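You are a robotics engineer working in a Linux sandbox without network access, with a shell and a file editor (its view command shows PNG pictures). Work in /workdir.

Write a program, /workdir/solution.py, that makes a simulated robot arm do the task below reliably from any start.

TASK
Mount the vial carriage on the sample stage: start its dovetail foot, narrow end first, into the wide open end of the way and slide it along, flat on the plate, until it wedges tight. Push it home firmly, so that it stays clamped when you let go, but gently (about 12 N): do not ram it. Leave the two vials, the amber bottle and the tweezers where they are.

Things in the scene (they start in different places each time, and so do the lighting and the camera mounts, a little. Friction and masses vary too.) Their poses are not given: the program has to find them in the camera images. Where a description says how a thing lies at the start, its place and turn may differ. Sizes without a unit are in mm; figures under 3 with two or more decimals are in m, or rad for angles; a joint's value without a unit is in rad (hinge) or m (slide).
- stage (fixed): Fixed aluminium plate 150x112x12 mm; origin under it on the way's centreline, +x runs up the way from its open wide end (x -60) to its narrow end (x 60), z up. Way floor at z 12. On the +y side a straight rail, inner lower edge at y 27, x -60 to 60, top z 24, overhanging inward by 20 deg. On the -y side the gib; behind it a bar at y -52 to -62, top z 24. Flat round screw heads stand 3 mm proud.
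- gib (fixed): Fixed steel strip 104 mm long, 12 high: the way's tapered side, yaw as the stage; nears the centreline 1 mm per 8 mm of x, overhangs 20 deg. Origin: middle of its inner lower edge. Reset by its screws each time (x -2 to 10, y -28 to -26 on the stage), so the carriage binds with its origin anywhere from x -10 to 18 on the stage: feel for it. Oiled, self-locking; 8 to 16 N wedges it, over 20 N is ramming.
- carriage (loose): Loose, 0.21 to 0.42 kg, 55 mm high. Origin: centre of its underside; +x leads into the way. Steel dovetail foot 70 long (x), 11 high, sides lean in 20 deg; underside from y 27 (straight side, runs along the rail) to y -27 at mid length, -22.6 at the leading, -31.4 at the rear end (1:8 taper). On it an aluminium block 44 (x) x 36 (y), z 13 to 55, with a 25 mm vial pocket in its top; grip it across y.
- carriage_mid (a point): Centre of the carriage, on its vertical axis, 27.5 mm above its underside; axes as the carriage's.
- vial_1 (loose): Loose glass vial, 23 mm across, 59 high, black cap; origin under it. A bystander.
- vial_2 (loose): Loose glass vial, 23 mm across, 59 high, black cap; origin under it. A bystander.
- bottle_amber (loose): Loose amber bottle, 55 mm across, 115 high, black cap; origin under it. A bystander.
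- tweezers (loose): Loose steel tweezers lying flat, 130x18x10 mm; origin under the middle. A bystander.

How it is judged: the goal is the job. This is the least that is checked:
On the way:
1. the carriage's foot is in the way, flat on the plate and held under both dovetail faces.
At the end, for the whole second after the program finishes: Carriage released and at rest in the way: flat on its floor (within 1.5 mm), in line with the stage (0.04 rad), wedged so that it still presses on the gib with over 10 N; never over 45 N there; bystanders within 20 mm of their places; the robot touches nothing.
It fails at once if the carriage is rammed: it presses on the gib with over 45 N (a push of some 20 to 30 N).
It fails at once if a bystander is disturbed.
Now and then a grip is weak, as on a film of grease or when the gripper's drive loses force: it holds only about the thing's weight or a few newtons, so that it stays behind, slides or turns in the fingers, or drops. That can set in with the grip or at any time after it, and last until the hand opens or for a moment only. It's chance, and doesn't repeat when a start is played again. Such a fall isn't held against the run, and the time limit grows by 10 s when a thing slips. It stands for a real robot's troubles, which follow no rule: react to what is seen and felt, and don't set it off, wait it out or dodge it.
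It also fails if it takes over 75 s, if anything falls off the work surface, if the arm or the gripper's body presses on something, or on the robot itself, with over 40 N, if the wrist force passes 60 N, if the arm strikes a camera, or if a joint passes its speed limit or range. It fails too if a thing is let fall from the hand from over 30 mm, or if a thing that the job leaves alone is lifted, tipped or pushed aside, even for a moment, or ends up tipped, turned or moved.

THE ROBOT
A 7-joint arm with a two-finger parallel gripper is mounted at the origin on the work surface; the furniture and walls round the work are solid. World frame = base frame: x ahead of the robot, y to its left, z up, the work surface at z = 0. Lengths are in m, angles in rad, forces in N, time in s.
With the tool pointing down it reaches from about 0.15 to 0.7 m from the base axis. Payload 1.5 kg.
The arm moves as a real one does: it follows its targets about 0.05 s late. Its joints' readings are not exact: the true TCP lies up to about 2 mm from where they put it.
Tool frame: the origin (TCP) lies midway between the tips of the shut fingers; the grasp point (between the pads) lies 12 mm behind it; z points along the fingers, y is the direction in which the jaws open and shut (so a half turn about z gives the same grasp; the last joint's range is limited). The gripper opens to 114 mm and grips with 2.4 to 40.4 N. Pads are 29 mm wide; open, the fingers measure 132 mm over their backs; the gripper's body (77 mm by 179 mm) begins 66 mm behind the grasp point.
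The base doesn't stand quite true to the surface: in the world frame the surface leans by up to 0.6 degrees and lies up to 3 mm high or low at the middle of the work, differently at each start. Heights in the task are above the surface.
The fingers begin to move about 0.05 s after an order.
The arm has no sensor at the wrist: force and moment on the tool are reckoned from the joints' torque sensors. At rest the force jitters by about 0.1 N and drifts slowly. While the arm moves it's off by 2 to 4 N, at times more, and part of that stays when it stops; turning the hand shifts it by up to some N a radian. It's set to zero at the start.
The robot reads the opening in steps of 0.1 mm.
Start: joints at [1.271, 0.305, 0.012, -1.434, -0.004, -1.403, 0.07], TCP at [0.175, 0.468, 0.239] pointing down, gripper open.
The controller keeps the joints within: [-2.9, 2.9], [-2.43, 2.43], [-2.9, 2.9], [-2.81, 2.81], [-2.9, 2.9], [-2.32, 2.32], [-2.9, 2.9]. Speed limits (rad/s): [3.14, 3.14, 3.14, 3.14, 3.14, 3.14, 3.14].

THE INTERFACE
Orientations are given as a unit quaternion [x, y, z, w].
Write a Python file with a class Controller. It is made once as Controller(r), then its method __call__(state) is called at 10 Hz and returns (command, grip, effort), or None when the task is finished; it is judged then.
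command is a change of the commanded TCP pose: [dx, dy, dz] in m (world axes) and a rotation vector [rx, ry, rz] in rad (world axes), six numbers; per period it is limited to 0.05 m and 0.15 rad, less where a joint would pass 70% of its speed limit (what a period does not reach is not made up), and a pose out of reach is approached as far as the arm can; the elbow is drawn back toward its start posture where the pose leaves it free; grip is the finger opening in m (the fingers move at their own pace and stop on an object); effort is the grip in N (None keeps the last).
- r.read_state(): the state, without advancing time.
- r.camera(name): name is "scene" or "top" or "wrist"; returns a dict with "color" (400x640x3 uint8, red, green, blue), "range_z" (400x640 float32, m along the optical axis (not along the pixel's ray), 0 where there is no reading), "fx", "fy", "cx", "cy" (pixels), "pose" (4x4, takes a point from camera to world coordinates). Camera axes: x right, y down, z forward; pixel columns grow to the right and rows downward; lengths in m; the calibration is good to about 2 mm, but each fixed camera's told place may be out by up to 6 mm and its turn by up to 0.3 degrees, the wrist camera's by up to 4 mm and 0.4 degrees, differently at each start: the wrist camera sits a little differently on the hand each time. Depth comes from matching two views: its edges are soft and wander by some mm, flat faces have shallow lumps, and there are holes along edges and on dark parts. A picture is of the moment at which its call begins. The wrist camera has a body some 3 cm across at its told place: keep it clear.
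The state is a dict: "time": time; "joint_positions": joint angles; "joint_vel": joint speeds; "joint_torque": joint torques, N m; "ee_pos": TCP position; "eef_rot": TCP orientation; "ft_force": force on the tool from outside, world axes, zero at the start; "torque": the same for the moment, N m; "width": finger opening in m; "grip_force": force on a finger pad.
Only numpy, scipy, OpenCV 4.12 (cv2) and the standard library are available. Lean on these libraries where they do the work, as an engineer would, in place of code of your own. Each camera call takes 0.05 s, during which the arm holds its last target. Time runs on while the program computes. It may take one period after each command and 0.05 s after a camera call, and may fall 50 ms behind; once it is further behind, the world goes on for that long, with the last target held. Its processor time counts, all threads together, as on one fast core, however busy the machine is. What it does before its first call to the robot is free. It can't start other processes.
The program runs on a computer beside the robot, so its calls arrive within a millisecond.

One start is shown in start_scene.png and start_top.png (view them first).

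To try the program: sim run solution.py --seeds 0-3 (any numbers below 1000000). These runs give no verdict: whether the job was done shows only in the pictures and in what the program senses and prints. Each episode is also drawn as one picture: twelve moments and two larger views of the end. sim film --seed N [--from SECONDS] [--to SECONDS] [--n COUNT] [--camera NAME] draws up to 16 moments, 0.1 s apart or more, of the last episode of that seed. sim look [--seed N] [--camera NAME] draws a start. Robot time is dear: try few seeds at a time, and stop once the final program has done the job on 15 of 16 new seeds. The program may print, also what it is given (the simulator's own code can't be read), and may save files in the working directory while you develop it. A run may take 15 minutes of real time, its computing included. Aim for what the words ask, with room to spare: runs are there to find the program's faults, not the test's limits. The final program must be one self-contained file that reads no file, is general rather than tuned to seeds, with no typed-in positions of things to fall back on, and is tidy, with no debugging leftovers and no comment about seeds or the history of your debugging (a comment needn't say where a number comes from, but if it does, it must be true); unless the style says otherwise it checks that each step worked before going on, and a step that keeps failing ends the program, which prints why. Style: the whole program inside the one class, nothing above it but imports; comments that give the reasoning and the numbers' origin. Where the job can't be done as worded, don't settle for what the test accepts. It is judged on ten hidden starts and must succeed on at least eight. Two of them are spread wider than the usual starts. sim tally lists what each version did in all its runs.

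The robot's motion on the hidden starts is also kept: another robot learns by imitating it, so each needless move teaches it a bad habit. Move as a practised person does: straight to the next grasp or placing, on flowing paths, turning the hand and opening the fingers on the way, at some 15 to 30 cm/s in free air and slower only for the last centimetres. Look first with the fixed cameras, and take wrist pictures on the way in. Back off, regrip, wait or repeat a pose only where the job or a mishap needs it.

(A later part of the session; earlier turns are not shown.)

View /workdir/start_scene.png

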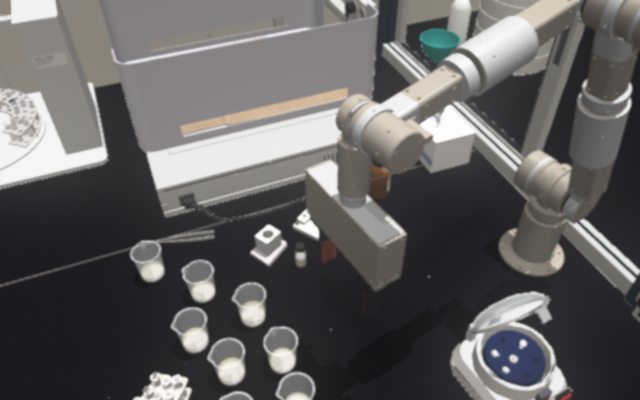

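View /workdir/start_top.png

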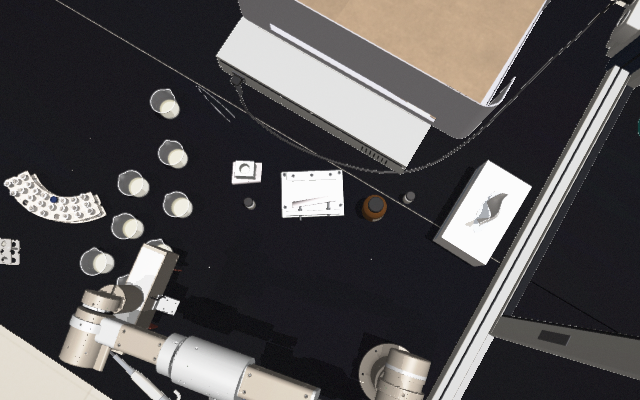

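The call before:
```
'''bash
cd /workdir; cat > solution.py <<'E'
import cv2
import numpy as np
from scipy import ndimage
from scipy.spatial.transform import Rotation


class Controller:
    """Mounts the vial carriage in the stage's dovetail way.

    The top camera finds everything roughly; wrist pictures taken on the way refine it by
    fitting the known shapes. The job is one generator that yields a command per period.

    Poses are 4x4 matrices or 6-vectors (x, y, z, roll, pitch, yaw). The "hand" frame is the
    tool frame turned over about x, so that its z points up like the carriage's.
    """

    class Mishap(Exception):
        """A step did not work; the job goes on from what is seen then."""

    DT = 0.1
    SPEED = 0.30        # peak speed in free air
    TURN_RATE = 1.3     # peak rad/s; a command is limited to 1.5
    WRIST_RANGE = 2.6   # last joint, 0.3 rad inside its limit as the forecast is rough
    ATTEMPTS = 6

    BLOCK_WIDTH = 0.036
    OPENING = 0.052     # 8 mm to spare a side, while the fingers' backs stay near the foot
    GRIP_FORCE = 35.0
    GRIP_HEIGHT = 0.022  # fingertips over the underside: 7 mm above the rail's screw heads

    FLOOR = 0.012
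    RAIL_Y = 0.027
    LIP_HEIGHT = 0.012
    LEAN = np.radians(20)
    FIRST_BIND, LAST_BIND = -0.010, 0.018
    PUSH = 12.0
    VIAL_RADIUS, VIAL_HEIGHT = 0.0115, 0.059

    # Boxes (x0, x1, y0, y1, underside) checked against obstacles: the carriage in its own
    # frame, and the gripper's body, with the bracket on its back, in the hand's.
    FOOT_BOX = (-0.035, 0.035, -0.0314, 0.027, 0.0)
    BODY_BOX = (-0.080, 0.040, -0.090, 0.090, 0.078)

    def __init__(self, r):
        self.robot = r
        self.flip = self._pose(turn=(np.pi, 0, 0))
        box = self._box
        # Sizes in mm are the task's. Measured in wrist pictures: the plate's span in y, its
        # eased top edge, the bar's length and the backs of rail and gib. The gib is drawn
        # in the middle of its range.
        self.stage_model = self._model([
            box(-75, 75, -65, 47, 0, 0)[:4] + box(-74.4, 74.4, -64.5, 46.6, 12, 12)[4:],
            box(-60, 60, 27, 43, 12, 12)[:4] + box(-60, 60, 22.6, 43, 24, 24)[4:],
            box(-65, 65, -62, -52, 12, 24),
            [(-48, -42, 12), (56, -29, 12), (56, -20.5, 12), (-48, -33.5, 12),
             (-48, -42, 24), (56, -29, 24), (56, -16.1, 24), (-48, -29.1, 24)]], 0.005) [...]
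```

```text
seed 3: ran (17.62 s, 0.17 s of it while the program computed)
  peaks (forces smoothed over 0.04 s; joint_speed as a share of its limit): {'wrist_N': 18.49, 'joint_speed': 0.39}
  printed:
    LOG data/r_1799222069181725013.pkl
seed 3 drawn, picture: /workdir/pics/film_42_3.png
1 run
vials [[ 186.7   -0.8   -4.7]
 [-419.7   40.2   -4.5]
 [-277.5  -10.3   -4.4]
 [-159.1  -56.6   -4.3]
 [-498.2 -101.5   -4.0]
 [-463.2 -129.6   -3.9]] [[ 186.7   -0.8   -4.7]
 [-419.7   40.2   -4.5]
 [-277.5  -10.3   -4.4]
 [-167.7  -58.4    1.6]
 [-498.2 -101.5   -4.0]
 [-463.2 -129.6   -3.9]]
0.92 C [-156.0   53.0    0.3    0.0    0.3   84.5] 0.98 0.92 [  72.8 -166.2 -186.7   -0.1   -0.5  -46.1]
0.92 C [-155.3   53.0    0.1    0.5   -0.3  -95.7] 0.71 0.82 [  72.4 -166.7 -186.9    0.7    0.5  133.8]
0.92 S [ 2.3 -0.8  0.1 -0.5  0.4  0.3] 0.91 0.85 
1.47 C [-157.2   52.9    1.1    0.4    0.4   84.6] 0.99 0.87 [  48.1  -30.5 -125.4    0.3   -0.0  -14.4]
1.47 C [-156.8   52.8    0.9   -0.0   -0.5  -95.5] 0.66 0.78 [  48.0  -30.9 -125.6    0.1   -0.0  165.5]
1.47 S [ 1.4 -1.3  0.1 -0.4  0.6 -0.0] 0.91 0.84 
2.02 C [-157.6   53.1    1.2    0.4    0.4   84.6] 0.99 0.90 [ -3.9  -1.4 -79.2  -0.2   0.4  -0.1]
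2.02 C [-157.7   53.0    1.1   -0.4   -0.4  -95.3] 0.67 0.91 [  -3.9   -1.4  -79.3    0.2   -0.4 -180.0]
2.02 S [ 0.7 -1.3  0.6 -0.3  0.7  0.1] 0.94 0.84 
3.17 C [-157.3   53.3    1.2    0.2    0.5   84.6] 0.99 0.92 [  0.5  -0.0 -20.1  -0.0  -0.0  -0.0]
3.52 C [-154.9   50.6   17.3   -0.0    0.8   84.7] 0.99 0.92 [  0.5  -0.1 -20.1  -0.0  -0.0   0.1]
3.52 S [ 1.1 -1.2  0.8 -0.2  0.6 -0.0] 0.98 0.79 
3.87 C [-156.4   52.9   39.9    0.5    0.2   80.8] 0.99 0.93 [  0.5  -0.1 -20.2  -0.1  -0.1   0.1]
3.87 S [ 1.0 -1.0  0.6  0.0  0.7  0.1] 0.92 0.82 
4.22 C [-146.1   40.3   38.4    0.3    0.4   65.6] 0.92 0.92 [  0.5  -0.1 -20.2  -0.0  -0.1   0.0]
4.22 S [ 0.8 -0.9  0.3  0.2  0.6  0.0] 0.93 0.80 
4.57 C [-132.8   23.6   37.4    0.2    0.6   44.3] 0.95 0.91 [  0.6  -0.0 -20.2   0.1  -0.1  -0.1]
4.57 S [ 0.6 -0.7  0.1  0.2  0.5  0.0] 0.96 0.78 
4.92 C [-120.0    7.6   36.9    0.0    0.5   22.6] 0.97 0.93 [  0.5  -0.1 -20.4   0.0  -0.1  -0.0]
4.92 S [ 0.3 -0.3  0.2  0.1  0.5  0.1] 0.98 0.82 
5.27 C [-110.2   -4.4   37.1   -0.1    0.4    6.3] 0.98 0.93 [  0.6  -0.1 -20.1  -0.0  -0.1  -0.0]
5.27 S [ 0.5 -0.3  0.1 -0.1  0.5  0.1] 0.98 0.86 
5.62 C [-105.5   -8.1   37.3   -0.2    0.4    0.0] 0.98 0.92 [  0.6  -0.1 -20.0  -0.0  -0.0  -0.0]
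5.62 S [ 0.5 -0.3  0.2 -0.1  0.4  0.1] 0.99 0.86 
14.67 C [-2.0 -0.0 16.1 -0.1  3.8  0.1] 0.51 0.59 [ -1.4  -0.1 -16.4  -0.3   2.1  -0.2]
14.67 S [ 0.1  0.0  0.0 -0.1  0.0  0.1] 0.98 0.70 
16.22 C [13.3  0.1  1.0 -0.5  0.5 -0.6] 0.04 0.45 [ -3.5  -0.5 -99.7  -0.4  -0.0  -0.8]
16.22 C [ 19.0   4.6  12.3   0.4  -0.2 172.4] 0.09 0.19 [  2.0   3.9 -88.4   0.3   0.3 172.2]
16.22 S [ 0.0 -0.0  0.0  0.0  0.0  0.0] 0.98 0.75 
0.32 _pick [-284.2 -203.9  245.4    0.3   -0.1  155.2] e [-1.1 -1.8  1.7  0.0  0.0  0.5] F [ 0.2  0.0 -1.2] Mc [-8.5  2.0 -2.3] w111.8 g0 q7 0.07 cpu0
0.42 _pick [-284.5 -200.3  244.7    0.3   -0.5  154.1] e [-5.3 -6.2  5.7  0.2  0.5  1.6] F [-2.0 -3.3 -0.7] Mc [ 24.4 -21.8   4.2] w102.0 g0 q7 0.08 cpu0
0.52 _pick [-277.6 -187.5  239.0    0.1   -0.5  151.0] e [-4.3 -5.7  7.2  0.4  0.3  1.9] F [ 1.2 -1.5 -1.4] Mc [  7.6  13.1 -10.4] w90.9 g0 q7 0.11 cpu0
0.62 _pick [-268.9 -171.7  228.7    0.0   -0.2  146.8] e [-3.3 -6.1  6.4  0.3  0.1  2.1] F [ 1.4 -0.4 -1.5] Mc [-3.8 15.3 -8.3] w79.6 g0 q7 0.14 cpu0
0.72 _pick [-260.2 -153.8  217.4    0.1   -0.1  141.9] e [-3.8 -7.3  6.2  0.2 -0.0  2.4] F [ 1.4 -0.3 -2.7] Mc [-12.8  17.3 -10.8] w68.3 g0 q7 0.18 cpu0
0.82 _pick [-250.5 -133.9  205.1    0.1   -0.0  136.3] e [-4.3 -8.8  6.5  0.1 -0.1  2.7] F [ 0.9  0.1 -1.6] Mc [-12.1  12.8  -6.0] w57.0 g0 q7 0.22 cpu0
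0.92 _pick [-238.2 -107.5  186.6    0.0    0.3  130.3] e [-5.2 -9.6  6.8  0.0  0.0  2.9] F [ 0.2  0.1 -2.0] Mc [-12.6   7.4  -1.9] w52.6 g0 q7 0.27 cpu23
1.07 _pick [-223.8  -85.1  174.3   -0.0    0.7  122.9] e [-1.7 -9.6  5.4 -0.4 -0.3  2.1] F [ 1.0 -3.3 -0.6] Mc [ 25.3   6.6 -34.1] w52.0 g0 q7 0.33 cpu0
1.17 _pick [-217.0  -66.0  161.6   -0.1    0.4  117.4] e [ -6.2 -13.5   4.8  -0.3  -0.1   3.3] F [ 0.7 -0.8 -2.1] Mc [-0.9 11.9 -6.7] w52.0 g0 q7 0.38 cpu0
1.27 _pick [-202.2  -42.9  148.5   -0.3    0.6  110.7] e [ -2.4 -13.0   4.0  -0.5  -0.4   3.0] F [-0.1  0.4 -0.6] Mc [-5.3  2.1  1.8] w52.0 g0 q7 0.44 cpu0
1.37 _pick [-190.9  -18.5  136.5   -0.4    0.2  104.4] e [ -1.6 -10.0   4.1  -0.3  -0.2   2.6] F [ 0.9 -0.1 -0.8] Mc [-2.5 12.6 -4.0] w52.0 g0 q7 0.49 cpu0
1.47 _pick [-182.3    1.9  124.9   -0.5    0.0   99.0] e [-2.8 -8.9  4.1 -0.1 -0.1  2.4] F [ 1.3 -0.3 -0.8] Mc [ 0.5 17.2 -5.4] w52.0 g0 q7 0.54 cpu27
1.62 _pick [-176.4   16.6  115.6   -0.4    0.2   94.2] e [ -4.7 -11.0   4.1  -0.3  -0.1   2.2] F [ 0.6 -1.6 -1.5] Mc [  7.4  15.0 -26.2] w52.0 g0 q7 0.59 cpu0
1.72 _pick [-171.2   32.4  106.7   -0.3   -0.0   91.1] e [-5.6 -8.5  3.9 -0.1  0.0  2.7] F [ 0.8 -0.9 -0.4] Mc [ 7.3  9.3 -1.4] w52.0 g0 q7 0.62 cpu0
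1.82 _pick [-161.6   47.4   97.6   -0.4   -0.3   87.1] e [-0.4 -2.6  4.8  0.2 -0.2  1.3] F [ 3.3  0.5 -1.4] Mc [-7.4 37.0 -0.3] w52.0 g0 q7 0.65 cpu0
1.92 _pick [-158.9   54.2   88.1   -0.3   -0.2   85.3] e [ 0.3 -0.0  5.4  0.1 -0.1  0.6] F [ 2.5 -0.5 -1.9] Mc [ 1.3 36.9 -7.1] w52.0 g0 q7 0.67 cpu0
2.02 _pick [-159.6   58.3   78.1   -0.1   -0.3   84.6] e [-1.2  3.4  6.1  0.4  0.2  0.1] F [ 1.3 -0.3 -1.3] Mc [-0.2 19.6 -6.9] w52.0 g0 q7 0.68 cpu24
2.17 _pick [-161.0   55.2   67.2   -0.3   -0.1   84.8] e [-2.6  0.3  6.1  0.1  0.1  0.3] F [ 2.2 -1.6  0.2] Mc [ 15.9  22.3 -13.9] w52.0 g0 q7 0.68 cpu0
2.27 _pick [-161.8   54.1   55.1   -0.3   -0.0   84.9] e [-3.3 -0.7  5.1  0.1  0.1  0.4] F [ 2.3 -0.2 -0.4] Mc [-1.7 26.5 -5.8] w52.0 g0 q7 0.68 cpu0
2.37 _pick [-160.0   52.2   43.5   -0.5    0.3   84.8] e [-1.6 -2.6  3.9 -0.2 -0.2  0.3] F [ 2.3 -0.2 -2.0] Mc [-3.8 34.4 -5.7] w52.0 g0 q7 0.69 cpu0
2.47 _pick [-158.6   54.4   33.9   -0.4    0.1   84.6] e [-0.1 -0.3  3.3 -0.0 -0.1  0.1] F [ 1.7  0.5 -1.6] Mc [-6.7 28.9 -1.7] w52.0 g0 q7 0.69 cpu0
2.57 _pick [-156.8   56.9   26.5   -0.3   -0.0   84.3] e [ 1.5  2.1  2.4  0.1  0.0 -0.2] F [ 1.7 -1.3 -0.5] Mc [ 14.1  19.3 -12.1] w52.0 g0 q7 0.69 cpu0
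2.67 _pick [-156.1   56.6   22.2   -0.4    0.0   84.2] e [ 2.3  1.8  1.2  0.1 -0.0 -0.3] F [ 2.0 -1.2 -2.7] Mc [ 9.3 34.8 -9.6] w52.0 g0 q7 0.69 cpu0
2.77 _pick [-157.3   55.2   20.7   -0.4    0.2   84.4] e [ 1.1  0.4 -0.2 -0.0 -0.1 -0.1] F [ 2.0 -0.0 -1.2] Mc [-2.6 29.3 -4.7] w52.0 g0 q7 0.70 cpu0
2.87 _pick [-158.3   55.0   19.9   -0.4    0.1   84.5] e [ 0.1  0.3 -0.9 -0.0 -0.0 -0.0] F [ 2.4  0.7 -0.2] Mc [-8.2 25.1 -1.4] w49.6 g0 q7 0.70 cpu0
2.97 _pick [-158.2   54.6   19.2   -0.5    0.2   84.5] e [ 0.2 -0.2 -1.7 -0.1 -0.1  0.0] F [ 1.9  0.6 -2.0] Mc [-10.9  30.7  -0.9] w39.8 g0 q7 0.70 cpu0
3.07 _pick [-158.2   54.5   18.9   -0.5    0.2   84.5] e [ 0.2 -0.3 -1.9 -0.1 -0.1  0.0] F [ 2.2  0.4 -0.7] Mc [-14.2  34.1  -3.4] w35.9 g35 q7 0.71 cpu0
3.17 _pick [-158.0   54.9   -1.2   -0.5    0.1   84.5] e [ 0.2 -0.3 -1.9 -0.1 -0.1  0.0] F [ 2.4  1.3 -2.5] Mc [-12.7  46.2   0.9] w35.9 g35 q7 0.71 cpu28
3.32 _carry [-157.6   53.2   -0.1   -0.6    0.3   84.4] e [ 0.6 -1.9 -3.9 -0.3 -0.2 -0.1] F [ 2.7 -1.2 -5.2] Mc [ 15.9  53.6 -13.4] w35.9 g35 q7 0.72 cpu0
3.42 _carry [-156.7   52.4    5.2   -0.6    0.4   84.5] e [ 1.5 -2.8 -6.1 -0.3 -0.2 -0.0] F [ 2.4 -0.6 -5.8] Mc [ 9.7 54.1 -8.5] w35.9 g35 q7 0.72 cpu0
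3.52 _carry [-156.2   51.7   14.9   -0.6    0.5   84.6] e [ 2.5 -3.1 -5.5 -0.4 -0.3 -0.0] F [ 1.4 -0.3 -5.5] Mc [ 2.4 40.5 -4.1] w35.9 g35 q7 0.72 cpu28
3.67 _carry [-159.6   56.1   26.0   -0.0   -0.1   84.4] e [-1.0  1.3 -3.1  0.2  0.2  0.3] F [ 1.6 -0.6 -6.4] Mc [ 11.6  52.8 -11.8] w35.9 g35 q7 0.73 cpu0
3.77 _carry [-158.3   53.8   33.7   -0.2    0.1   83.4] e [-0.9  0.4 -0.7 -0.1  0.0  1.3] F [ 0.9 -0.0 -5.4] Mc [-6.4 37.6  0.6] w35.9 g35 q7 0.75 cpu0
3.87 _carry [-157.7   54.3   37.4   -0.1    0.1   80.6] e [-2.6  3.0  2.5  0.2  0.2  2.1] F [ 1.7 -0.3 -5.3] Mc [ 2.9 46.0 -5.8] w35.9 g35 q7 0.79 cpu26
4.02 _carry [-156.8   53.4   37.5    0.2   -0.1   76.1] e [-4.3  5.4  2.5  0.5  0.4  2.1] F [ 0.4  1.4 -5.4] Mc [-8.6 34.0  4.4] w35.9 g35 q7 0.86 cpu0
4.12 _carry [-152.0   47.4   36.5   -0.1    0.1   71.1] e [-2.9  3.7  1.5  0.2  0.1  2.6] F [ 1.8  0.5 -4.8] Mc [  0.8  40.1   1.2] w35.9 g35 q7 0.94 cpu0
4.22 _carry [-147.3   41.4   36.5   -0.3    0.5   65.5] e [-2.3  2.6  0.9 -0.0 -0.0  3.3] F [ 2.3  0.6 -4.4] Mc [  1.9  43.1   5.1] w35.9 g35 q7 1.03 cpu21
4.37 _carry [-145.1   38.8   36.2    0.2    0.2   58.4] e [-4.0  5.0  0.6  0.4  0.2  3.1] F [ 0.8  1.5 -3.9] Mc [  8.6  27.4   0.9] w35.9 g35 q7 1.14 cpu0
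4.47 _carry [-139.1   31.2   36.1   -0.2    0.4   51.5] e [-2.4  2.7  0.6 -0.1  0.0  3.5] F [ 1.4  0.3 -4.7] Mc [  9.2  31.3   4.4] w35.9 g35 q7 1.24 cpu1
4.57 _carry [-133.9   24.5   36.1   -0.4    0.4   44.3] e [-1.9  1.8  0.2 -0.2 -0.1  3.8] F [ 1.4 -0.3 -5.2] Mc [ 20.3  32.3   0.7] w35.9 g35 q7 1.36 cpu24
4.72 _carry [-131.6   21.6   36.0    0.1    0.3   36.8] e [-3.8  4.1  0.2  0.2  0.2  3.6] F [-0.3  1.1 -4.7] Mc [17.8 13.4 -2.8] w35.9 g35 q7 1.47 cpu0
4.82 _carry [-125.6   14.6   36.2   -0.2    0.3   29.5] e [-2.1  2.4  0.4 -0.1  0.0  3.4] F [ 0.4 -1.1 -3.9] Mc [28.4  7.9 -5.8] w35.9 g35 q7 1.59 cpu0
4.92 _carry [-120.7    8.2   35.9   -0.3    0.2   22.6] e [-1.5  1.2  0.1 -0.3 -0.0  3.3] F [ 3.3 -0.2 -5.2] Mc [ 27.2  45.2  11.0] w35.9 g35 q7 1.70 cpu29
5.07 _carry [-118.7    5.8   35.9    0.2    0.3   16.4] e [-2.9  3.0 -0.0  0.2  0.2  3.1] F [ 1.8  2.0 -4.2] Mc [  6.0  25.9  10.6] w35.9 g35 q7 1.80 cpu0
5.17 _carry [-114.4    1.0   36.2   -0.1    0.1   10.8] e [-1.6  2.0  0.3 -0.0  0.1  2.7] F [ 0.7  0.2 -6.5] Mc [ 28.2  16.9   5.1] w35.9 g35 q7 1.89 cpu0
5.27 _carry [-111.2   -4.0   36.0   -0.1   -0.0    6.2] e [-0.6  0.2 -0.0 -0.3 -0.1  2.1] F [ 1.0 -1.6 -6.0] Mc [ 46.6  13.6   0.2] w35.9 g35 q7 1.96 cpu23
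5.42 _carry [-110.0   -5.0   35.9    0.2    0.1    3.3] e [-1.1  1.0 -0.1  0.0  0.1  1.9] F [ 2.3 -0.3 -5.2] Mc [ 29.0  26.1  12.1] w35.9 g35 q7 2.01 cpu1
5.52 _carry [-108.8   -5.7   36.1    0.2    0.1    0.6] e [-0.7  1.1  0.1  0.1  0.1  0.6] F [ 1.3  0.0 -6.0] Mc [ 27.9  16.4   5.6] w35.9 g35 q7 2.06 cpu0
5.62 _carry [-106.3   -7.6   36.2   -0.0   -0.1   -0.1] e [ 1.5 -0.7  0.1 -0.1 -0.1 -0.1] F [ 2.7 -0.5 -5.5] Mc [ 26.5  27.4  15.7] w35.9 g35 q7 2.07 cpu23
5.77 _land [-106.6   -7.5   35.2   -0.0   -0.0   -0.1] e [ 0.9 -0.7 -0.4 -0.1 -0.1 -0.0] F [ 2.2  0.1 -3.8] Mc [ 15.3  20.8  13.8] w35.9 g35 q7 2.08 cpu0
5.87 _land [-106.3   -7.7   34.0   -0.0   -0.0   -0.1] e [ 0.4 -0.8 -0.2 -0.1 -0.1 -0.0] F [ 2.1 -0.4 -5.2] Mc [ 28.3  22.8  12.4] w35.9 g35 q7 2.08 cpu0
5.97 _land [-105.3   -7.4   32.2   -0.0   -0.0   -0.0] e [ 0.2 -0.6  0.1 -0.0 -0.1 -0.0] F [ 1.8 -0.6 -4.5] Mc [ 27.3  15.4   9.4] w35.9 g35 q7 2.09 cpu0
6.07 _land [-103.9   -7.2   29.9   -0.0   -0.0   -0.0] e [-0.0 -0.4  0.5 -0.0 -0.1 -0.0] F [ 1.1 -0.6 -3.7] Mc [ 24.1   8.9   3.8] w35.9 g35 q7 2.09 cpu0
6.17 _land [-102.3   -7.1   27.3   -0.0   -0.0   -0.0] e [-0.2 -0.2  0.8 -0.0 -0.0 -0.0] F [ 1.6 -0.7 -2.6] Mc [ 17.2  10.6   7.4] w35.9 g35 q7 2.09 cpu0
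6.27 _land [-100.7   -7.0   24.5   -0.0   -0.0   -0.0] e [-0.4 -0.2  1.0 -0.0 -0.0 -0.0] F [ 1.5 -0.6 -3.9] Mc [ 22.6  13.0   6.9] w35.9 g35 q7 2.09 cpu0
6.37 _land [-99.6  -6.7  22.1   0.0   0.0  -0.0] e [ 0.4 -0.2  1.9  0.0  0.0 -0.0] F [ 1.4 -1.5 -4.5] Mc [ 36.7  11.1   3.8] w35.9 g35 q7 2.09 cpu0
6.47 _land [-100.4   -5.8   20.3    0.2    0.2   -0.0] e [-0.4  0.3  3.2  0.2  0.2 -0.0] F [ 1.5 -0.6 -3.6] Mc [ 21.7  12.0   5.9] w35.9 g35 q7 2.09 cpu0
6.57 _land [-100.7   -5.3   17.9    0.2    0.2    0.0] e [-0.7  0.5  3.1  0.2  0.2  0.0] F [ 1.0 -1.4 -3.1] Mc [30.7  4.0 -1.2] w35.9 g35 q7 2.10 cpu0
6.67 _land [-100.3   -5.7   14.7    0.1    0.1    0.0] e [-0.3  0.0  1.6  0.1  0.1  0.0] F [ 2.1 -1.3 -3.0] Mc [ 24.7  16.7   5.9] w35.9 g35 q7 2.10 cpu0
6.77 _land [-99.9  -5.9  12.6  -0.0  -0.0   0.0] e [ 0.1 -0.3  0.1 -0.0 -0.0  0.0] F [ 2.0 -1.0 -3.8] Mc [ 27.5  15.2   8.4] w35.9 g35 q7 2.11 cpu0
6.87 _slide [-99.7  -5.7  11.8  -0.0  -0.1   0.1] e [-1.7 -0.2 -0.2 -0.0 -0.1  0.1] F [ 1.2 -2.8  2.9] Mc [  3.3  15.7   0.6] w35.9 g35 q7 2.11 cpu0
6.97 _slide [-99.3  -5.4  11.8   0.0   0.0   0.2] e [-5.3 -0.2 -0.2  0.0  0.0  0.2] F [-1.1 -3.6  7.3] Mc [-22.1   0.9 -14.5] w35.9 g35 q7 2.11 cpu0
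7.07 _slide [-95.3  -4.0  11.9   0.2   0.1   0.2] e [-7.3  0.8 -0.1  0.2  0.1  0.2] F [-0.2 -1.4  8.3] Mc [-46.2  11.8  -6.0] w35.9 g35 q7 2.10 cpu0
7.17 _slide [-89.5  -2.6  12.0   0.3   0.2   0.2] e [-7.4  1.8 -0.0  0.3  0.2  0.2] F [-0.4 -1.2  7.9] Mc [-47.3  11.3  -7.3] w35.9 g35 q7 2.10 cpu0
7.27 _slide [-84.0  -1.4  12.1   0.5   0.3   0.2] e [-7.9  2.6  0.1  0.5  0.3  0.2] F [-0.4 -2.8  8.0] Mc [-28.0  12.5 -11.6] w35.9 g35 q7 2.09 cpu0
7.37 _slide [-78.0  -0.7  12.1   0.5   0.3   0.2] e [-7.9  2.9  0.1  0.5  0.3  0.2] F [-0.8 -1.0  7.9] Mc [-44.0   8.4  -7.8] w35.9 g35 q7 2.08 cpu0
7.47 _slide [-71.9  -0.2  12.1   0.5   0.3   0.2] e [-7.9  3.0  0.1  0.5  0.3  0.2] F [-0.4 -0.9  6.9] Mc [-39.7  15.8  -4.8] w35.9 g35 q7 2.07 cpu0
7.57 _slide [-66.1  -0.1  12.1   0.5   0.3   0.2] e [-8.0  2.7  0.1  0.5  0.3  0.2] F [ 0.2 -0.4  8.5] Mc [-62.2  23.9   0.4] w35.9 g35 q7 2.06 cpu0
7.67 _slide [-60.1  -0.1  12.1   0.4   0.2   0.2] e [-8.0  2.4  0.1  0.4  0.2  0.2] F [-2.4 -0.5  9.9] Mc [-68.5  -8.8 -14.3] w35.9 g35 q7 2.05 cpu0
7.77 _slide [-53.8  -0.1  12.1   0.4   0.2   0.2] e [-7.7  2.1  0.1  0.4  0.2  0.2] F [-1.2 -2.0  6.6] Mc [-33.4  16.3 -13.8] w35.9 g35 q7 2.05 cpu0
7.87 _slide [-47.6  -0.0  12.1   0.3   0.2   0.2] e [-7.6  1.7  0.1  0.3  0.2  0.2] F [-1.5 -0.7  8.3] Mc [-58.7  11.4 -11.9] w35.9 g35 q7 2.04 cpu0
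7.97 _slide [-41.4  -0.0  12.1   0.2   0.1   0.2] e [-7.4  1.4  0.1  0.2  0.1  0.2] F [-1.2 -1.0  7.5] Mc [-50.2  18.6  -9.5] w35.9 g35 q7 2.03 cpu0
8.07 _slide [-35.3  -0.0  12.1   0.2   0.1   0.2] e [-7.2  1.1  0.1  0.2  0.1  0.2] F [-0.8 -2.4  8.5] Mc [-44.7  25.4  -9.8] w35.9 g35 q7 2.02 cpu0
8.17 _slide [-29.6   0.0  12.1   0.1   0.1   0.1] e [-6.9  0.8  0.1  0.1  0.1  0.1] F [-0.3 -1.8  8.0] Mc [-52.7  35.3  -5.2] w35.9 g35 q7 2.01 cpu0
8.27 _slide [-25.1   0.1  12.1   0.1   0.1   0.1] e [-6.0  0.6  0.1  0.1  0.1  0.1] F [-1.2 -1.2  9.7] Mc [-72.7  22.5  -9.2] w35.9 g35 q7 2.00 cpu0
8.37 _slide [-22.4   0.1  12.1   0.0   0.1   0.1] e [-5.7  0.5  0.1  0.0  0.1  0.1] F [-1.3 -2.6  9.8] Mc [-60.7  22.2 -12.3] w35.9 g35 q7 2.00 cpu0
8.47 _slide [-20.6   0.1  12.1   0.0   0.1   0.1] e [-5.4  0.4  0.1  0.0  0.1  0.1] F [-1.6 -3.5  9.0] Mc [-47.9  21.6 -16.3] w35.9 g35 q7 2.00 cpu0
8.57 _slide [-19.4   0.1  12.1   0.0   0.1   0.1] e [-5.3  0.3  0.1  0.0  0.1  0.1] F [-2.6 -2.5  8.3] Mc [-53.7  13.1 -18.3] w35.9 g35 q7 2.00 cpu0
8.67 _slide [-18.7   0.1  12.1   0.0   0.1   0.2] e [-5.2  0.3  0.1  0.0  0.1  0.2] F [-2.7 -2.6  8.7] Mc [-56.4   8.6 -19.8] w35.9 g35 q7 2.00 cpu0
8.77 _slide [-18.2   0.0  12.1   0.0   0.1   0.2] e [-5.3  0.2  0.1  0.0  0.1  0.2] F [-3.1 -3.0  9.2] Mc [-53.4   4.2 -21.6] w35.9 g35 q7 2.00 cpu0
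8.87 _slide [-17.6   0.0  12.1   0.0   0.1   0.3] e [-5.4  0.1  0.1  0.0  0.1  0.3] F [-2.8 -3.3  8.9] Mc [-50.3   6.0 -21.1] w35.9 g35 q7 2.00 cpu0
8.97 _slide [-17.0   0.0  12.1   0.0   0.1   0.3] e [-5.3  0.1  0.1  0.0  0.1  0.3] F [-2.9 -2.7  9.4] Mc [-59.2   5.0 -19.9] w35.9 g35 q7 2.00 cpu0
9.07 _slide [-16.4   0.0  12.1   0.0   0.1   0.3] e [-5.4  0.1  0.1  0.0  0.1  0.3] F [-3.0 -2.9  9.4] Mc [-57.8   5.4 -20.6] w35.9 g35 q7 2.00 cpu0
9.17 _slide [-15.9   0.0  12.1  -0.0   0.1   0.3] e [-5.4  0.0  0.1 -0.0  0.1  0.3] F [-2.3 -3.8  9.8] Mc [-48.3  12.5 -18.3] w35.9 g35 q7 2.00 cpu0
9.27 _slide [-15.3   0.0  12.1  -0.0   0.1   0.3] e [-5.5  0.0  0.1 -0.0  0.1  0.3] F [-1.7 -4.5 10.2] Mc [-42.7  16.2 -16.2] w35.9 g35 q7 2.00 cpu0
9.37 _slide [-14.7  -0.0  12.1  -0.0   0.1   0.3] e [-5.5 -0.0  0.1 -0.0  0.1  0.3] F [-2.1 -4.6  9.3] Mc [-36.0  16.0 -18.7] w35.9 g35 q7 2.00 cpu0
9.47 _slide [-14.1   0.0  12.1  -0.0   0.1   0.3] e [-5.5 -0.0  0.1 -0.0  0.1  0.3] F [-2.1 -4.4  9.7] Mc [-41.3  14.5 -18.7] w35.9 g35 q7 2.00 cpu0
9.57 _slide [-13.5   0.0  12.1  -0.0   0.1   0.3] e [-5.5  0.0  0.1 -0.0  0.1  0.3] F [-1.9 -2.9 10.2] Mc [-61.1  15.1 -14.0] w35.9 g35 q7 2.00 cpu0
9.67 _slide [-12.9   0.0  12.1  -0.0   0.1   0.3] e [-5.5  0.0  0.1 -0.0  0.1  0.3] F [-2.2 -3.2 10.1] Mc [-56.8  13.1 -15.9] w35.9 g35 q7 2.00 cpu0
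9.77 _slide [-12.3   0.0  12.1  -0.0   0.1   0.3] e [-5.5  0.0  0.1 -0.0  0.1  0.3] F [-1.9 -3.2 10.7] Mc [-59.1  15.2 -16.2] w35.9 g35 q7 2.00 cpu0
9.87 _slide [-11.8   0.0  12.1  -0.0   0.1   0.3] e [-5.5  0.0  0.1 -0.0  0.1  0.3] F [-2.1 -3.6  9.8] Mc [-51.6  14.8 -17.0] w35.9 g35 q7 2.00 cpu0
9.97 _slide [-11.2   0.0  12.1  -0.0   0.1   0.3] e [-5.5  0.0  0.1 -0.0  0.1  0.3] F [-1.9 -3.8 11.2] Mc [-57.1  13.1 -16.1] w35.9 g35 q7 2.00 cpu0
10.07 _slide [-10.6   0.0  12.1  -0.0   0.1   0.3] e [-5.5  0.0  0.1 -0.0  0.1  0.3] F [-2.9 -3.5 10.0] Mc [-53.4   4.2 -21.5] w35.9 g35 q7 2.00 cpu0
10.17 _slide [-10.0   0.0  12.1  -0.0   0.1   0.3] e [-5.5  0.0  0.1 -0.0  0.1  0.3] F [-2.1 -3.2 10.9] Mc [-61.7  10.7 -15.5] w35.9 g35 q7 2.00 cpu0
10.27 _slide [-9.4  0.0 12.1 -0.0  0.1  0.3] e [-5.5  0.0  0.1 -0.0  0.1  0.3] F [-0.7 -3.4  9.8] Mc [-53.7  30.9  -8.8] w35.9 g35 q7 2.00 cpu0
10.37 _slide [-8.8  0.0 12.1 -0.0  0.1  0.3] e [-5.5  0.0  0.1 -0.0  0.1  0.3] F [-1.4 -4.5  9.6] Mc [-39.5  21.9 -14.6] w35.9 g35 q7 2.00 cpu0
10.47 _slide [-8.2  0.0 12.1 -0.0  0.1  0.3] e [-5.5  0.0  0.1 -0.0  0.1  0.3] F [-2.1 -5.4  9.9] Mc [-31.9  14.9 -21.9] w35.9 g35 q7 2.00 cpu0
10.57 _slide [-7.6  0.0 12.1 -0.0  0.1  0.3] e [-5.5  0.0  0.1 -0.0  0.1  0.3] F [-2.6 -4.4  9.9] Mc [-42.4  10.7 -20.8] w35.9 g35 q7 2.00 cpu0
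10.67 _slide [-7.0  0.0 12.1 -0.0  0.1  0.2] e [-5.5  0.0  0.1 -0.0  0.1  0.2] F [-1.9 -3.6  9.6] Mc [-50.6  18.2 -14.7] w35.9 g35 q7 2.00 cpu0
10.77 _slide [-6.4  0.0 12.1 -0.0  0.1  0.2] e [-5.5  0.0  0.1 -0.0  0.1  0.2] F [-1.5 -3.3  9.5] Mc [-50.4  21.4 -13.3] w35.9 g35 q7 2.00 cpu0
10.87 _slide [-5.7  0.1 12.1 -0.0  0.1  0.2] e [-5.5  0.1  0.1 -0.0  0.1  0.2] F [-1.7 -3.2 10.9] Mc [-63.1  14.9 -12.9] w35.9 g35 q7 2.00 cpu0
10.97 _slide [-5.1  0.1 12.1 -0.0  0.1  0.2] e [-5.5  0.1  0.1 -0.0  0.1  0.2] F [-2.6 -3.6 10.2] Mc [-53.5   8.2 -17.7] w35.9 g35 q7 2.00 cpu0
11.07 _slide [-4.5  0.1 12.1 -0.0  0.1  0.2] e [-5.5  0.1  0.1 -0.0  0.1  0.2] F [-1.9 -3.3 10.1] Mc [-57.1  17.1 -13.8] w35.9 g35 q7 2.00 cpu0
11.17 _slide [-3.9  0.1 12.1 -0.0  0.1  0.2] e [-5.5  0.1  0.1 -0.0  0.1  0.2] F [-1.9 -3.3 10.1] Mc [-54.5  17.0 -13.5] w35.9 g35 q7 2.00 cpu0
11.27 _slide [-3.3  0.1 12.1 -0.0  0.1  0.2] e [-5.5  0.1  0.1 -0.0  0.1  0.2] F [-1.8 -3.8  9.3] Mc [-46.3  20.3 -16.0] w35.9 g35 q7 2.00 cpu0
11.37 _slide [-2.7  0.1 12.1 -0.0  0.1  0.2] e [-5.5  0.1  0.1 -0.0  0.1  0.2] F [-2.1 -3.7  9.8] Mc [-49.5  14.8 -17.3] w35.9 g35 q7 2.00 cpu0
11.47 _slide [-2.2  0.1 12.1 -0.0  0.1  0.2] e [-5.5  0.1  0.1 -0.0  0.1  0.2] F [-2.3 -3.9  8.7] Mc [-41.9  16.5 -19.8] w35.9 g35 q7 2.00 cpu0
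11.57 _slide [-1.7  0.1 12.1  0.0  0.2  0.1] e [-5.6  0.1  0.2  0.0  0.2  0.1] F [-2.8 -4.3  9.1] Mc [-38.5   9.5 -24.1] w35.9 g35 q7 2.00 cpu0
11.67 _slide [-1.3  0.1 12.2  0.0  0.2  0.1] e [-5.8  0.1  0.2  0.0  0.2  0.1] F [-2.7 -4.0  9.4] Mc [-45.4  11.8 -26.4] w35.9 g35 q7 2.00 cpu0
11.77 _slide [-0.9  0.2 12.2  0.0  0.2  0.0] e [-6.0  0.2  0.2  0.0  0.2  0.0] F [-2.4 -4.3  9.5] Mc [-43.2  14.5 -27.2] w35.9 g35 q7 2.00 cpu0
11.87 _slide [-0.6  0.2 12.2  0.0  0.2  0.0] e [-6.3  0.2  0.2  0.0  0.2  0.0] F [-3.0 -3.7  9.1] Mc [-45.5  11.7 -32.1] w35.9 g35 q7 2.00 cpu1
11.97 _slide [-0.5  0.2 12.2  0.0  0.3 -0.0] e [-6.8  0.2  0.2  0.0  0.3 -0.0] F [-3.9 -3.2  9.1] Mc [-53.4   3.8 -34.3] w35.9 g35 q7 2.00 cpu0
12.07 _slide [-0.5  0.2 12.2  0.0  0.3 -0.0] e [-7.4  0.2  0.2  0.0  0.3 -0.0] F [-4.3 -3.6  8.9] Mc [-50.4   0.9 -39.9] w35.9 g35 q7 2.00 cpu0
12.17 _slide [-0.5  0.2 12.2  0.0  0.3 -0.0] e [-8.0  0.2  0.2  0.0  0.3 -0.0] F [-5.2 -3.1  8.5] Mc [-54.0  -6.6 -43.5] w35.9 g35 q7 2.00 cpu0
12.27 _slide [-0.5  0.2 12.2  0.1  0.4 -0.0] e [-8.6  0.2  0.2  0.1  0.4 -0.0] F [-5.6 -2.9  8.8] Mc [-59.1 -11.4 -45.4] w35.9 g35 q7 2.00 cpu0
12.37 _slide [-0.5  0.2 12.2  0.1  0.4 -0.0] e [-9.2  0.2  0.2  0.1  0.4 -0.0] F [-6.0 -3.2  8.8] Mc [-56.3 -15.7 -50.1] w35.9 g35 q7 2.00 cpu0
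12.47 _slide [-0.5  0.2 12.2  0.1  0.5  0.0] e [-9.8  0.2  0.2  0.1  0.5  0.0] F [-6.4 -3.2  8.7] Mc [-57.8 -15.5 -53.2] w35.9 g35 q7 2.00 cpu0
12.57 _slide [-0.5  0.2 12.2  0.1  0.5  0.0] e [-10.4   0.2   0.2   0.1   0.5   0.0] F [-7.7 -3.0  8.6] Mc [-62.2 -20.1 -59.8] w35.9 g35 q7 2.00 cpu0
12.67 _slide [-0.6  0.2 12.2  0.1  0.6  0.0] e [-11.0   0.2   0.2   0.1   0.6   0.0] F [-7.7 -3.2  8.3] Mc [-63.4 -15.1 -59.4] w35.9 g35 q7 2.00 cpu0
12.77 _slide [-0.6  0.2 12.2  0.1  0.6  0.0] e [-11.6   0.2   0.2   0.1   0.6   0.0] F [-7.9 -3.7  8.7] Mc [-63.4 -11.0 -62.9] w35.9 g35 q7 2.00 cpu0
12.87 _slide [-0.6  0.2 12.2  0.1  0.7  0.0] e [-12.2   0.2   0.2   0.1   0.7   0.0] F [-8.9 -4.1  9.1] Mc [-66.9 -15.7 -66.9] w35.9 g35 q7 1.99 cpu0
12.97 _slide [-0.6  0.2 12.2  0.2  0.7  0.1] e [-12.8   0.2   0.2   0.2   0.7   0.1] F [-9.0 -3.8  8.4] Mc [-67.1 -12.3 -67.3] w35.9 g35 q7 1.99 cpu0
13.07 _slide [-0.6  0.2 12.2  0.2  0.8  0.1] e [-13.4   0.2   0.2   0.2   0.8   0.1] F [-9.9 -4.1  8.4] Mc [-70.0 -13.6 -72.9] w35.9 g35 q7 1.99 cpu0
13.17 _slide [-0.7  0.3 12.2  0.2  0.8  0.1] e [-14.0   0.2   0.2   0.2   0.8   0.1] F [-10.3  -4.4   8.9] Mc [-71.9 -14.9 -75.3] w35.9 g35 q7 1.99 cpu0
13.27 _slide [-0.7  0.3 12.2  0.2  0.9  0.1] e [-14.6   0.2   0.2   0.2   0.9   0.1] F [-10.3  -4.7   8.7] Mc [-73.6  -6.7 -75.7] w35.9 g35 q7 1.99 cpu0
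13.37 _slide [-0.7  0.3 12.2  0.2  0.9  0.1] e [-15.2   0.2   0.2   0.2   0.9   0.1] F [-11.0  -4.3   8.4] Mc [-79.0  -7.3 -75.2] w35.9 g35 q7 1.99 cpu0
13.47 _slide [-0.7  0.3 12.2  0.2  1.0  0.1] e [-15.8   0.2   0.2   0.2   1.0   0.1] F [-11.4  -4.6   8.9] Mc [-82.8  -6.9 -78.8] w35.9 g35 q7 1.99 cpu0
13.57 _slide [-0.7  0.3 12.2  0.3  1.1  0.1] e [-16.3   0.2   0.2   0.3   1.1   0.1] F [-12.2  -4.4   8.4] Mc [-84.9 -10.6 -82.7] w35.9 g35 q7 1.99 cpu0
13.67 _slide [-0.7  0.3 12.2  0.3  1.1  0.1] e [-16.9   0.2   0.2   0.3   1.1   0.1] F [-12.6  -4.0   8.3] Mc [-90.4 -11.3 -84.3] w35.9 g35 q7 1.99 cpu0
13.77 _slide [-0.7  0.3 12.2  0.3  1.1  0.1] e [-17.5   0.2   0.2   0.3   1.1   0.1] F [-13.1  -4.8   9.0] Mc [-86.6  -9.6 -90.0] w35.9 g35 q7 1.99 cpu0
13.87 _slide [-0.8  0.3 12.2  0.3  1.2  0.1] e [-18.1   0.2   0.2   0.3   1.2   0.1] F [-13.7  -4.3   9.0] Mc [-88.9  -6.9 -92.2] w35.9 g35 q7 1.99 cpu0
13.97 _slide [-0.8  0.3 12.2  0.3  1.2  0.1] e [-18.1   0.2   0.2   0.3   1.2   0.1] F [-13.9  -4.2   9.2] Mc [-93.3 -10.6 -94.0] w35.9 g35 q7 1.99 cpu0
14.07 _slide [-0.8  0.3 12.2  0.3  1.2  0.1] e [-18.1   0.2   0.2   0.3   1.2   0.1] F [-14.0  -4.2   9.2] Mc [-92.5  -9.4 -96.2] w35.9 g35 q7 1.99 cpu0
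14.17 _slide [-0.8  0.3 12.2  0.3  1.2  0.1] e [-18.1   0.2   0.2   0.3   1.2   0.1] F [-14.1  -4.2   9.1] Mc [-90.7 -11.5 -98.5] w35.9 g35 q7 1.99 cpu0
14.27 _slide [-0.8  0.3 12.2  0.3  1.2  0.1] e [-18.1   0.2   0.2   0.3   1.2   0.1] F [-14.1  -4.2   9.1] Mc [-92.1 -12.3 -98.7] w35.9 g35 q7 1.99 cpu0
14.37 _slide [-0.8  0.3 12.2  0.3  1.2  0.1] e [-18.1   0.2   0.2   0.3   1.2   0.1] F [-14.0  -4.1   9.1] Mc [-92.5 -10.7 -98.8] w35.9 g35 q7 1.99 cpu0
14.47 _slide [-0.8  0.3 12.2  0.3  1.2  0.1] e [-18.1   0.2   0.2   0.3   1.2   0.1] F [-14.0  -4.1   9.1] Mc [ -92.6  -10.9 -100.0] w35.9 g35 q7 1.99 cpu0
14.57 _slide [-0.8  0.3 12.2  0.3  1.2  0.1] e [-18.1   0.2   0.2   0.3   1.2   0.1] F [-14.0  -4.2   9.1] Mc [ -90.1  -11.6 -100.1] w35.9 g35 q7 1.99 cpu0
14.67 _slide [-0.3  0.0 12.3  0.3  1.6  0.2] e [-18.1   0.2   0.3   0.3   1.2   0.1] F [-14.0  -4.3   9.1] Mc [-91.3 -13.3 -99.4] w35.9 g35 q7 1.99 cpu23
14.82 _relea [  7.8   0.5  11.1   0.3   0.7   1.8] e [-10.3   0.6  -0.9   0.3   0.3   1.8] F [ 2.6 -1.2 -2.8] Mc [ 28.2  25.9  24.9] w38.4 g0 q7 1.97 cpu0
14.92 _relea [21.4  0.9 10.9  0.0 -0.1  0.5] e [ 3.0  1.1 -1.1  0.1 -0.5  0.5] F [ 3.9 -1.0 -2.2] Mc [ 23.8  40.4  15.9] w47.9 g0 q7 1.97 cpu0
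15.02 _relea [16.8 -0.8 10.3 -0.1  0.3  0.1] e [-1.5 -0.5 -1.7 -0.0 -0.1  0.1] F [ 3.1 -1.9 -3.0] Mc [ 36.3  39.5   9.8] w51.5 g0 q7 1.98 cpu0
15.12 _relea [17.9 -0.8 10.4 -0.2  0.3  0.3] e [-0.4 -0.5 -1.6 -0.1 -0.1  0.3] F [ 3.0  0.4 -0.9] Mc [-0.5 35.3 16.2] w51.9 g0 q7 1.98 cpu0
15.22 _relea [19.8 -0.3 10.3 -0.2  0.3 -0.1] e [ 1.5 -0.0 -1.7 -0.2 -0.1 -0.2] F [ 2.3 -0.6 -0.5] Mc [  8.6  26.4  10.2] w52.0 g0 q7 1.98 cpu0
15.32 _relea [18.9 -0.2 10.2 -0.1  0.3 -0.1] e [ 0.6  0.1 -1.8 -0.1 -0.1 -0.1] F [ 1.1 -1.6 -1.3] Mc [ 24.2  13.4   1.5] w52.0 g0 q7 1.98 cpu0
15.42 _relea [19.2 -0.5 10.2 -0.2  0.3 -0.1] e [ 0.9 -0.2 -1.8 -0.1 -0.1 -0.1] F [ 2.5 -0.9 -2.0] Mc [ 18.0  31.4  12.2] w52.0 g0 q7 1.98 cpu0
15.52 _relea [19.6 -0.5 10.3 -0.2  0.2 -0.1] e [ 1.3 -0.2 -1.7 -0.2 -0.2 -0.1] F [ 2.3 -0.2 -2.5] Mc [ 14.7  30.3  12.9] w52.0 g0 q7 1.98 cpu0
15.62 _relea [20.1 -0.6 11.5 -0.2  0.2 -0.1] e [ 1.8 -0.4 -4.4 -0.1 -0.2 -0.1] F [ 1.0 -0.0 -0.4] Mc [ 1.7  8.9  4.7] w52.0 g0 q7 1.98 cpu0
15.72 _relea [20.9 -3.4 18.3 -0.6  0.1 -0.1] e [ 2.6 -3.1 -7.6 -0.5 -0.3 -0.1] F [ 2.6 -0.2 -3.6] Mc [ 19.4  34.8  13.9] w52.0 g0 q7 1.98 cpu0
15.82 _relea [19.7 -2.5 31.4 -0.4  0.2 -0.0] e [ 1.4 -2.4 -8.1 -0.4 -0.2 -0.0] F [ 2.8 -1.0 -1.3] Mc [ 16.9  31.8  11.7] w52.0 g0 q7 1.98 cpu0
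15.92 _relea [18.3 -0.4 46.7 -0.1  0.4  0.1] e [-0.0 -0.6 -7.8 -0.1 -0.0  0.0] F [ 1.6 -0.4 -1.6] Mc [ 10.7  20.8   6.0] w52.0 g0 q7 1.99 cpu0
16.02 _relea [17.8  0.3 61.4 -0.0  0.4  0.1] e [-0.5 -0.0 -6.7  0.1  0.0  0.1] F [ 1.6 -2.9 -3.6] Mc [ 50.1  25.9   0.2] w52.0 g0 q7 1.99 cpu0
16.12 _relea [17.9  0.2 73.4 -0.0  0.4  0.1] e [-0.4 -0.2 -4.7  0.0  0.0  0.1] F [ 2.4 -2.6 -0.7] Mc [ 30.9  25.9   4.5] w52.0 g0 q7 1.99 cpu0
16.22 _relea [18.1  0.7 80.6 -0.1  0.5  0.2] e [-0.4  0.1 -1.5  0.0  0.0  0.0] F [ 1.5 -1.7 -0.9] Mc [ 22.2  18.2   2.5] w52.0 g0 q7 1.99 cpu23
```

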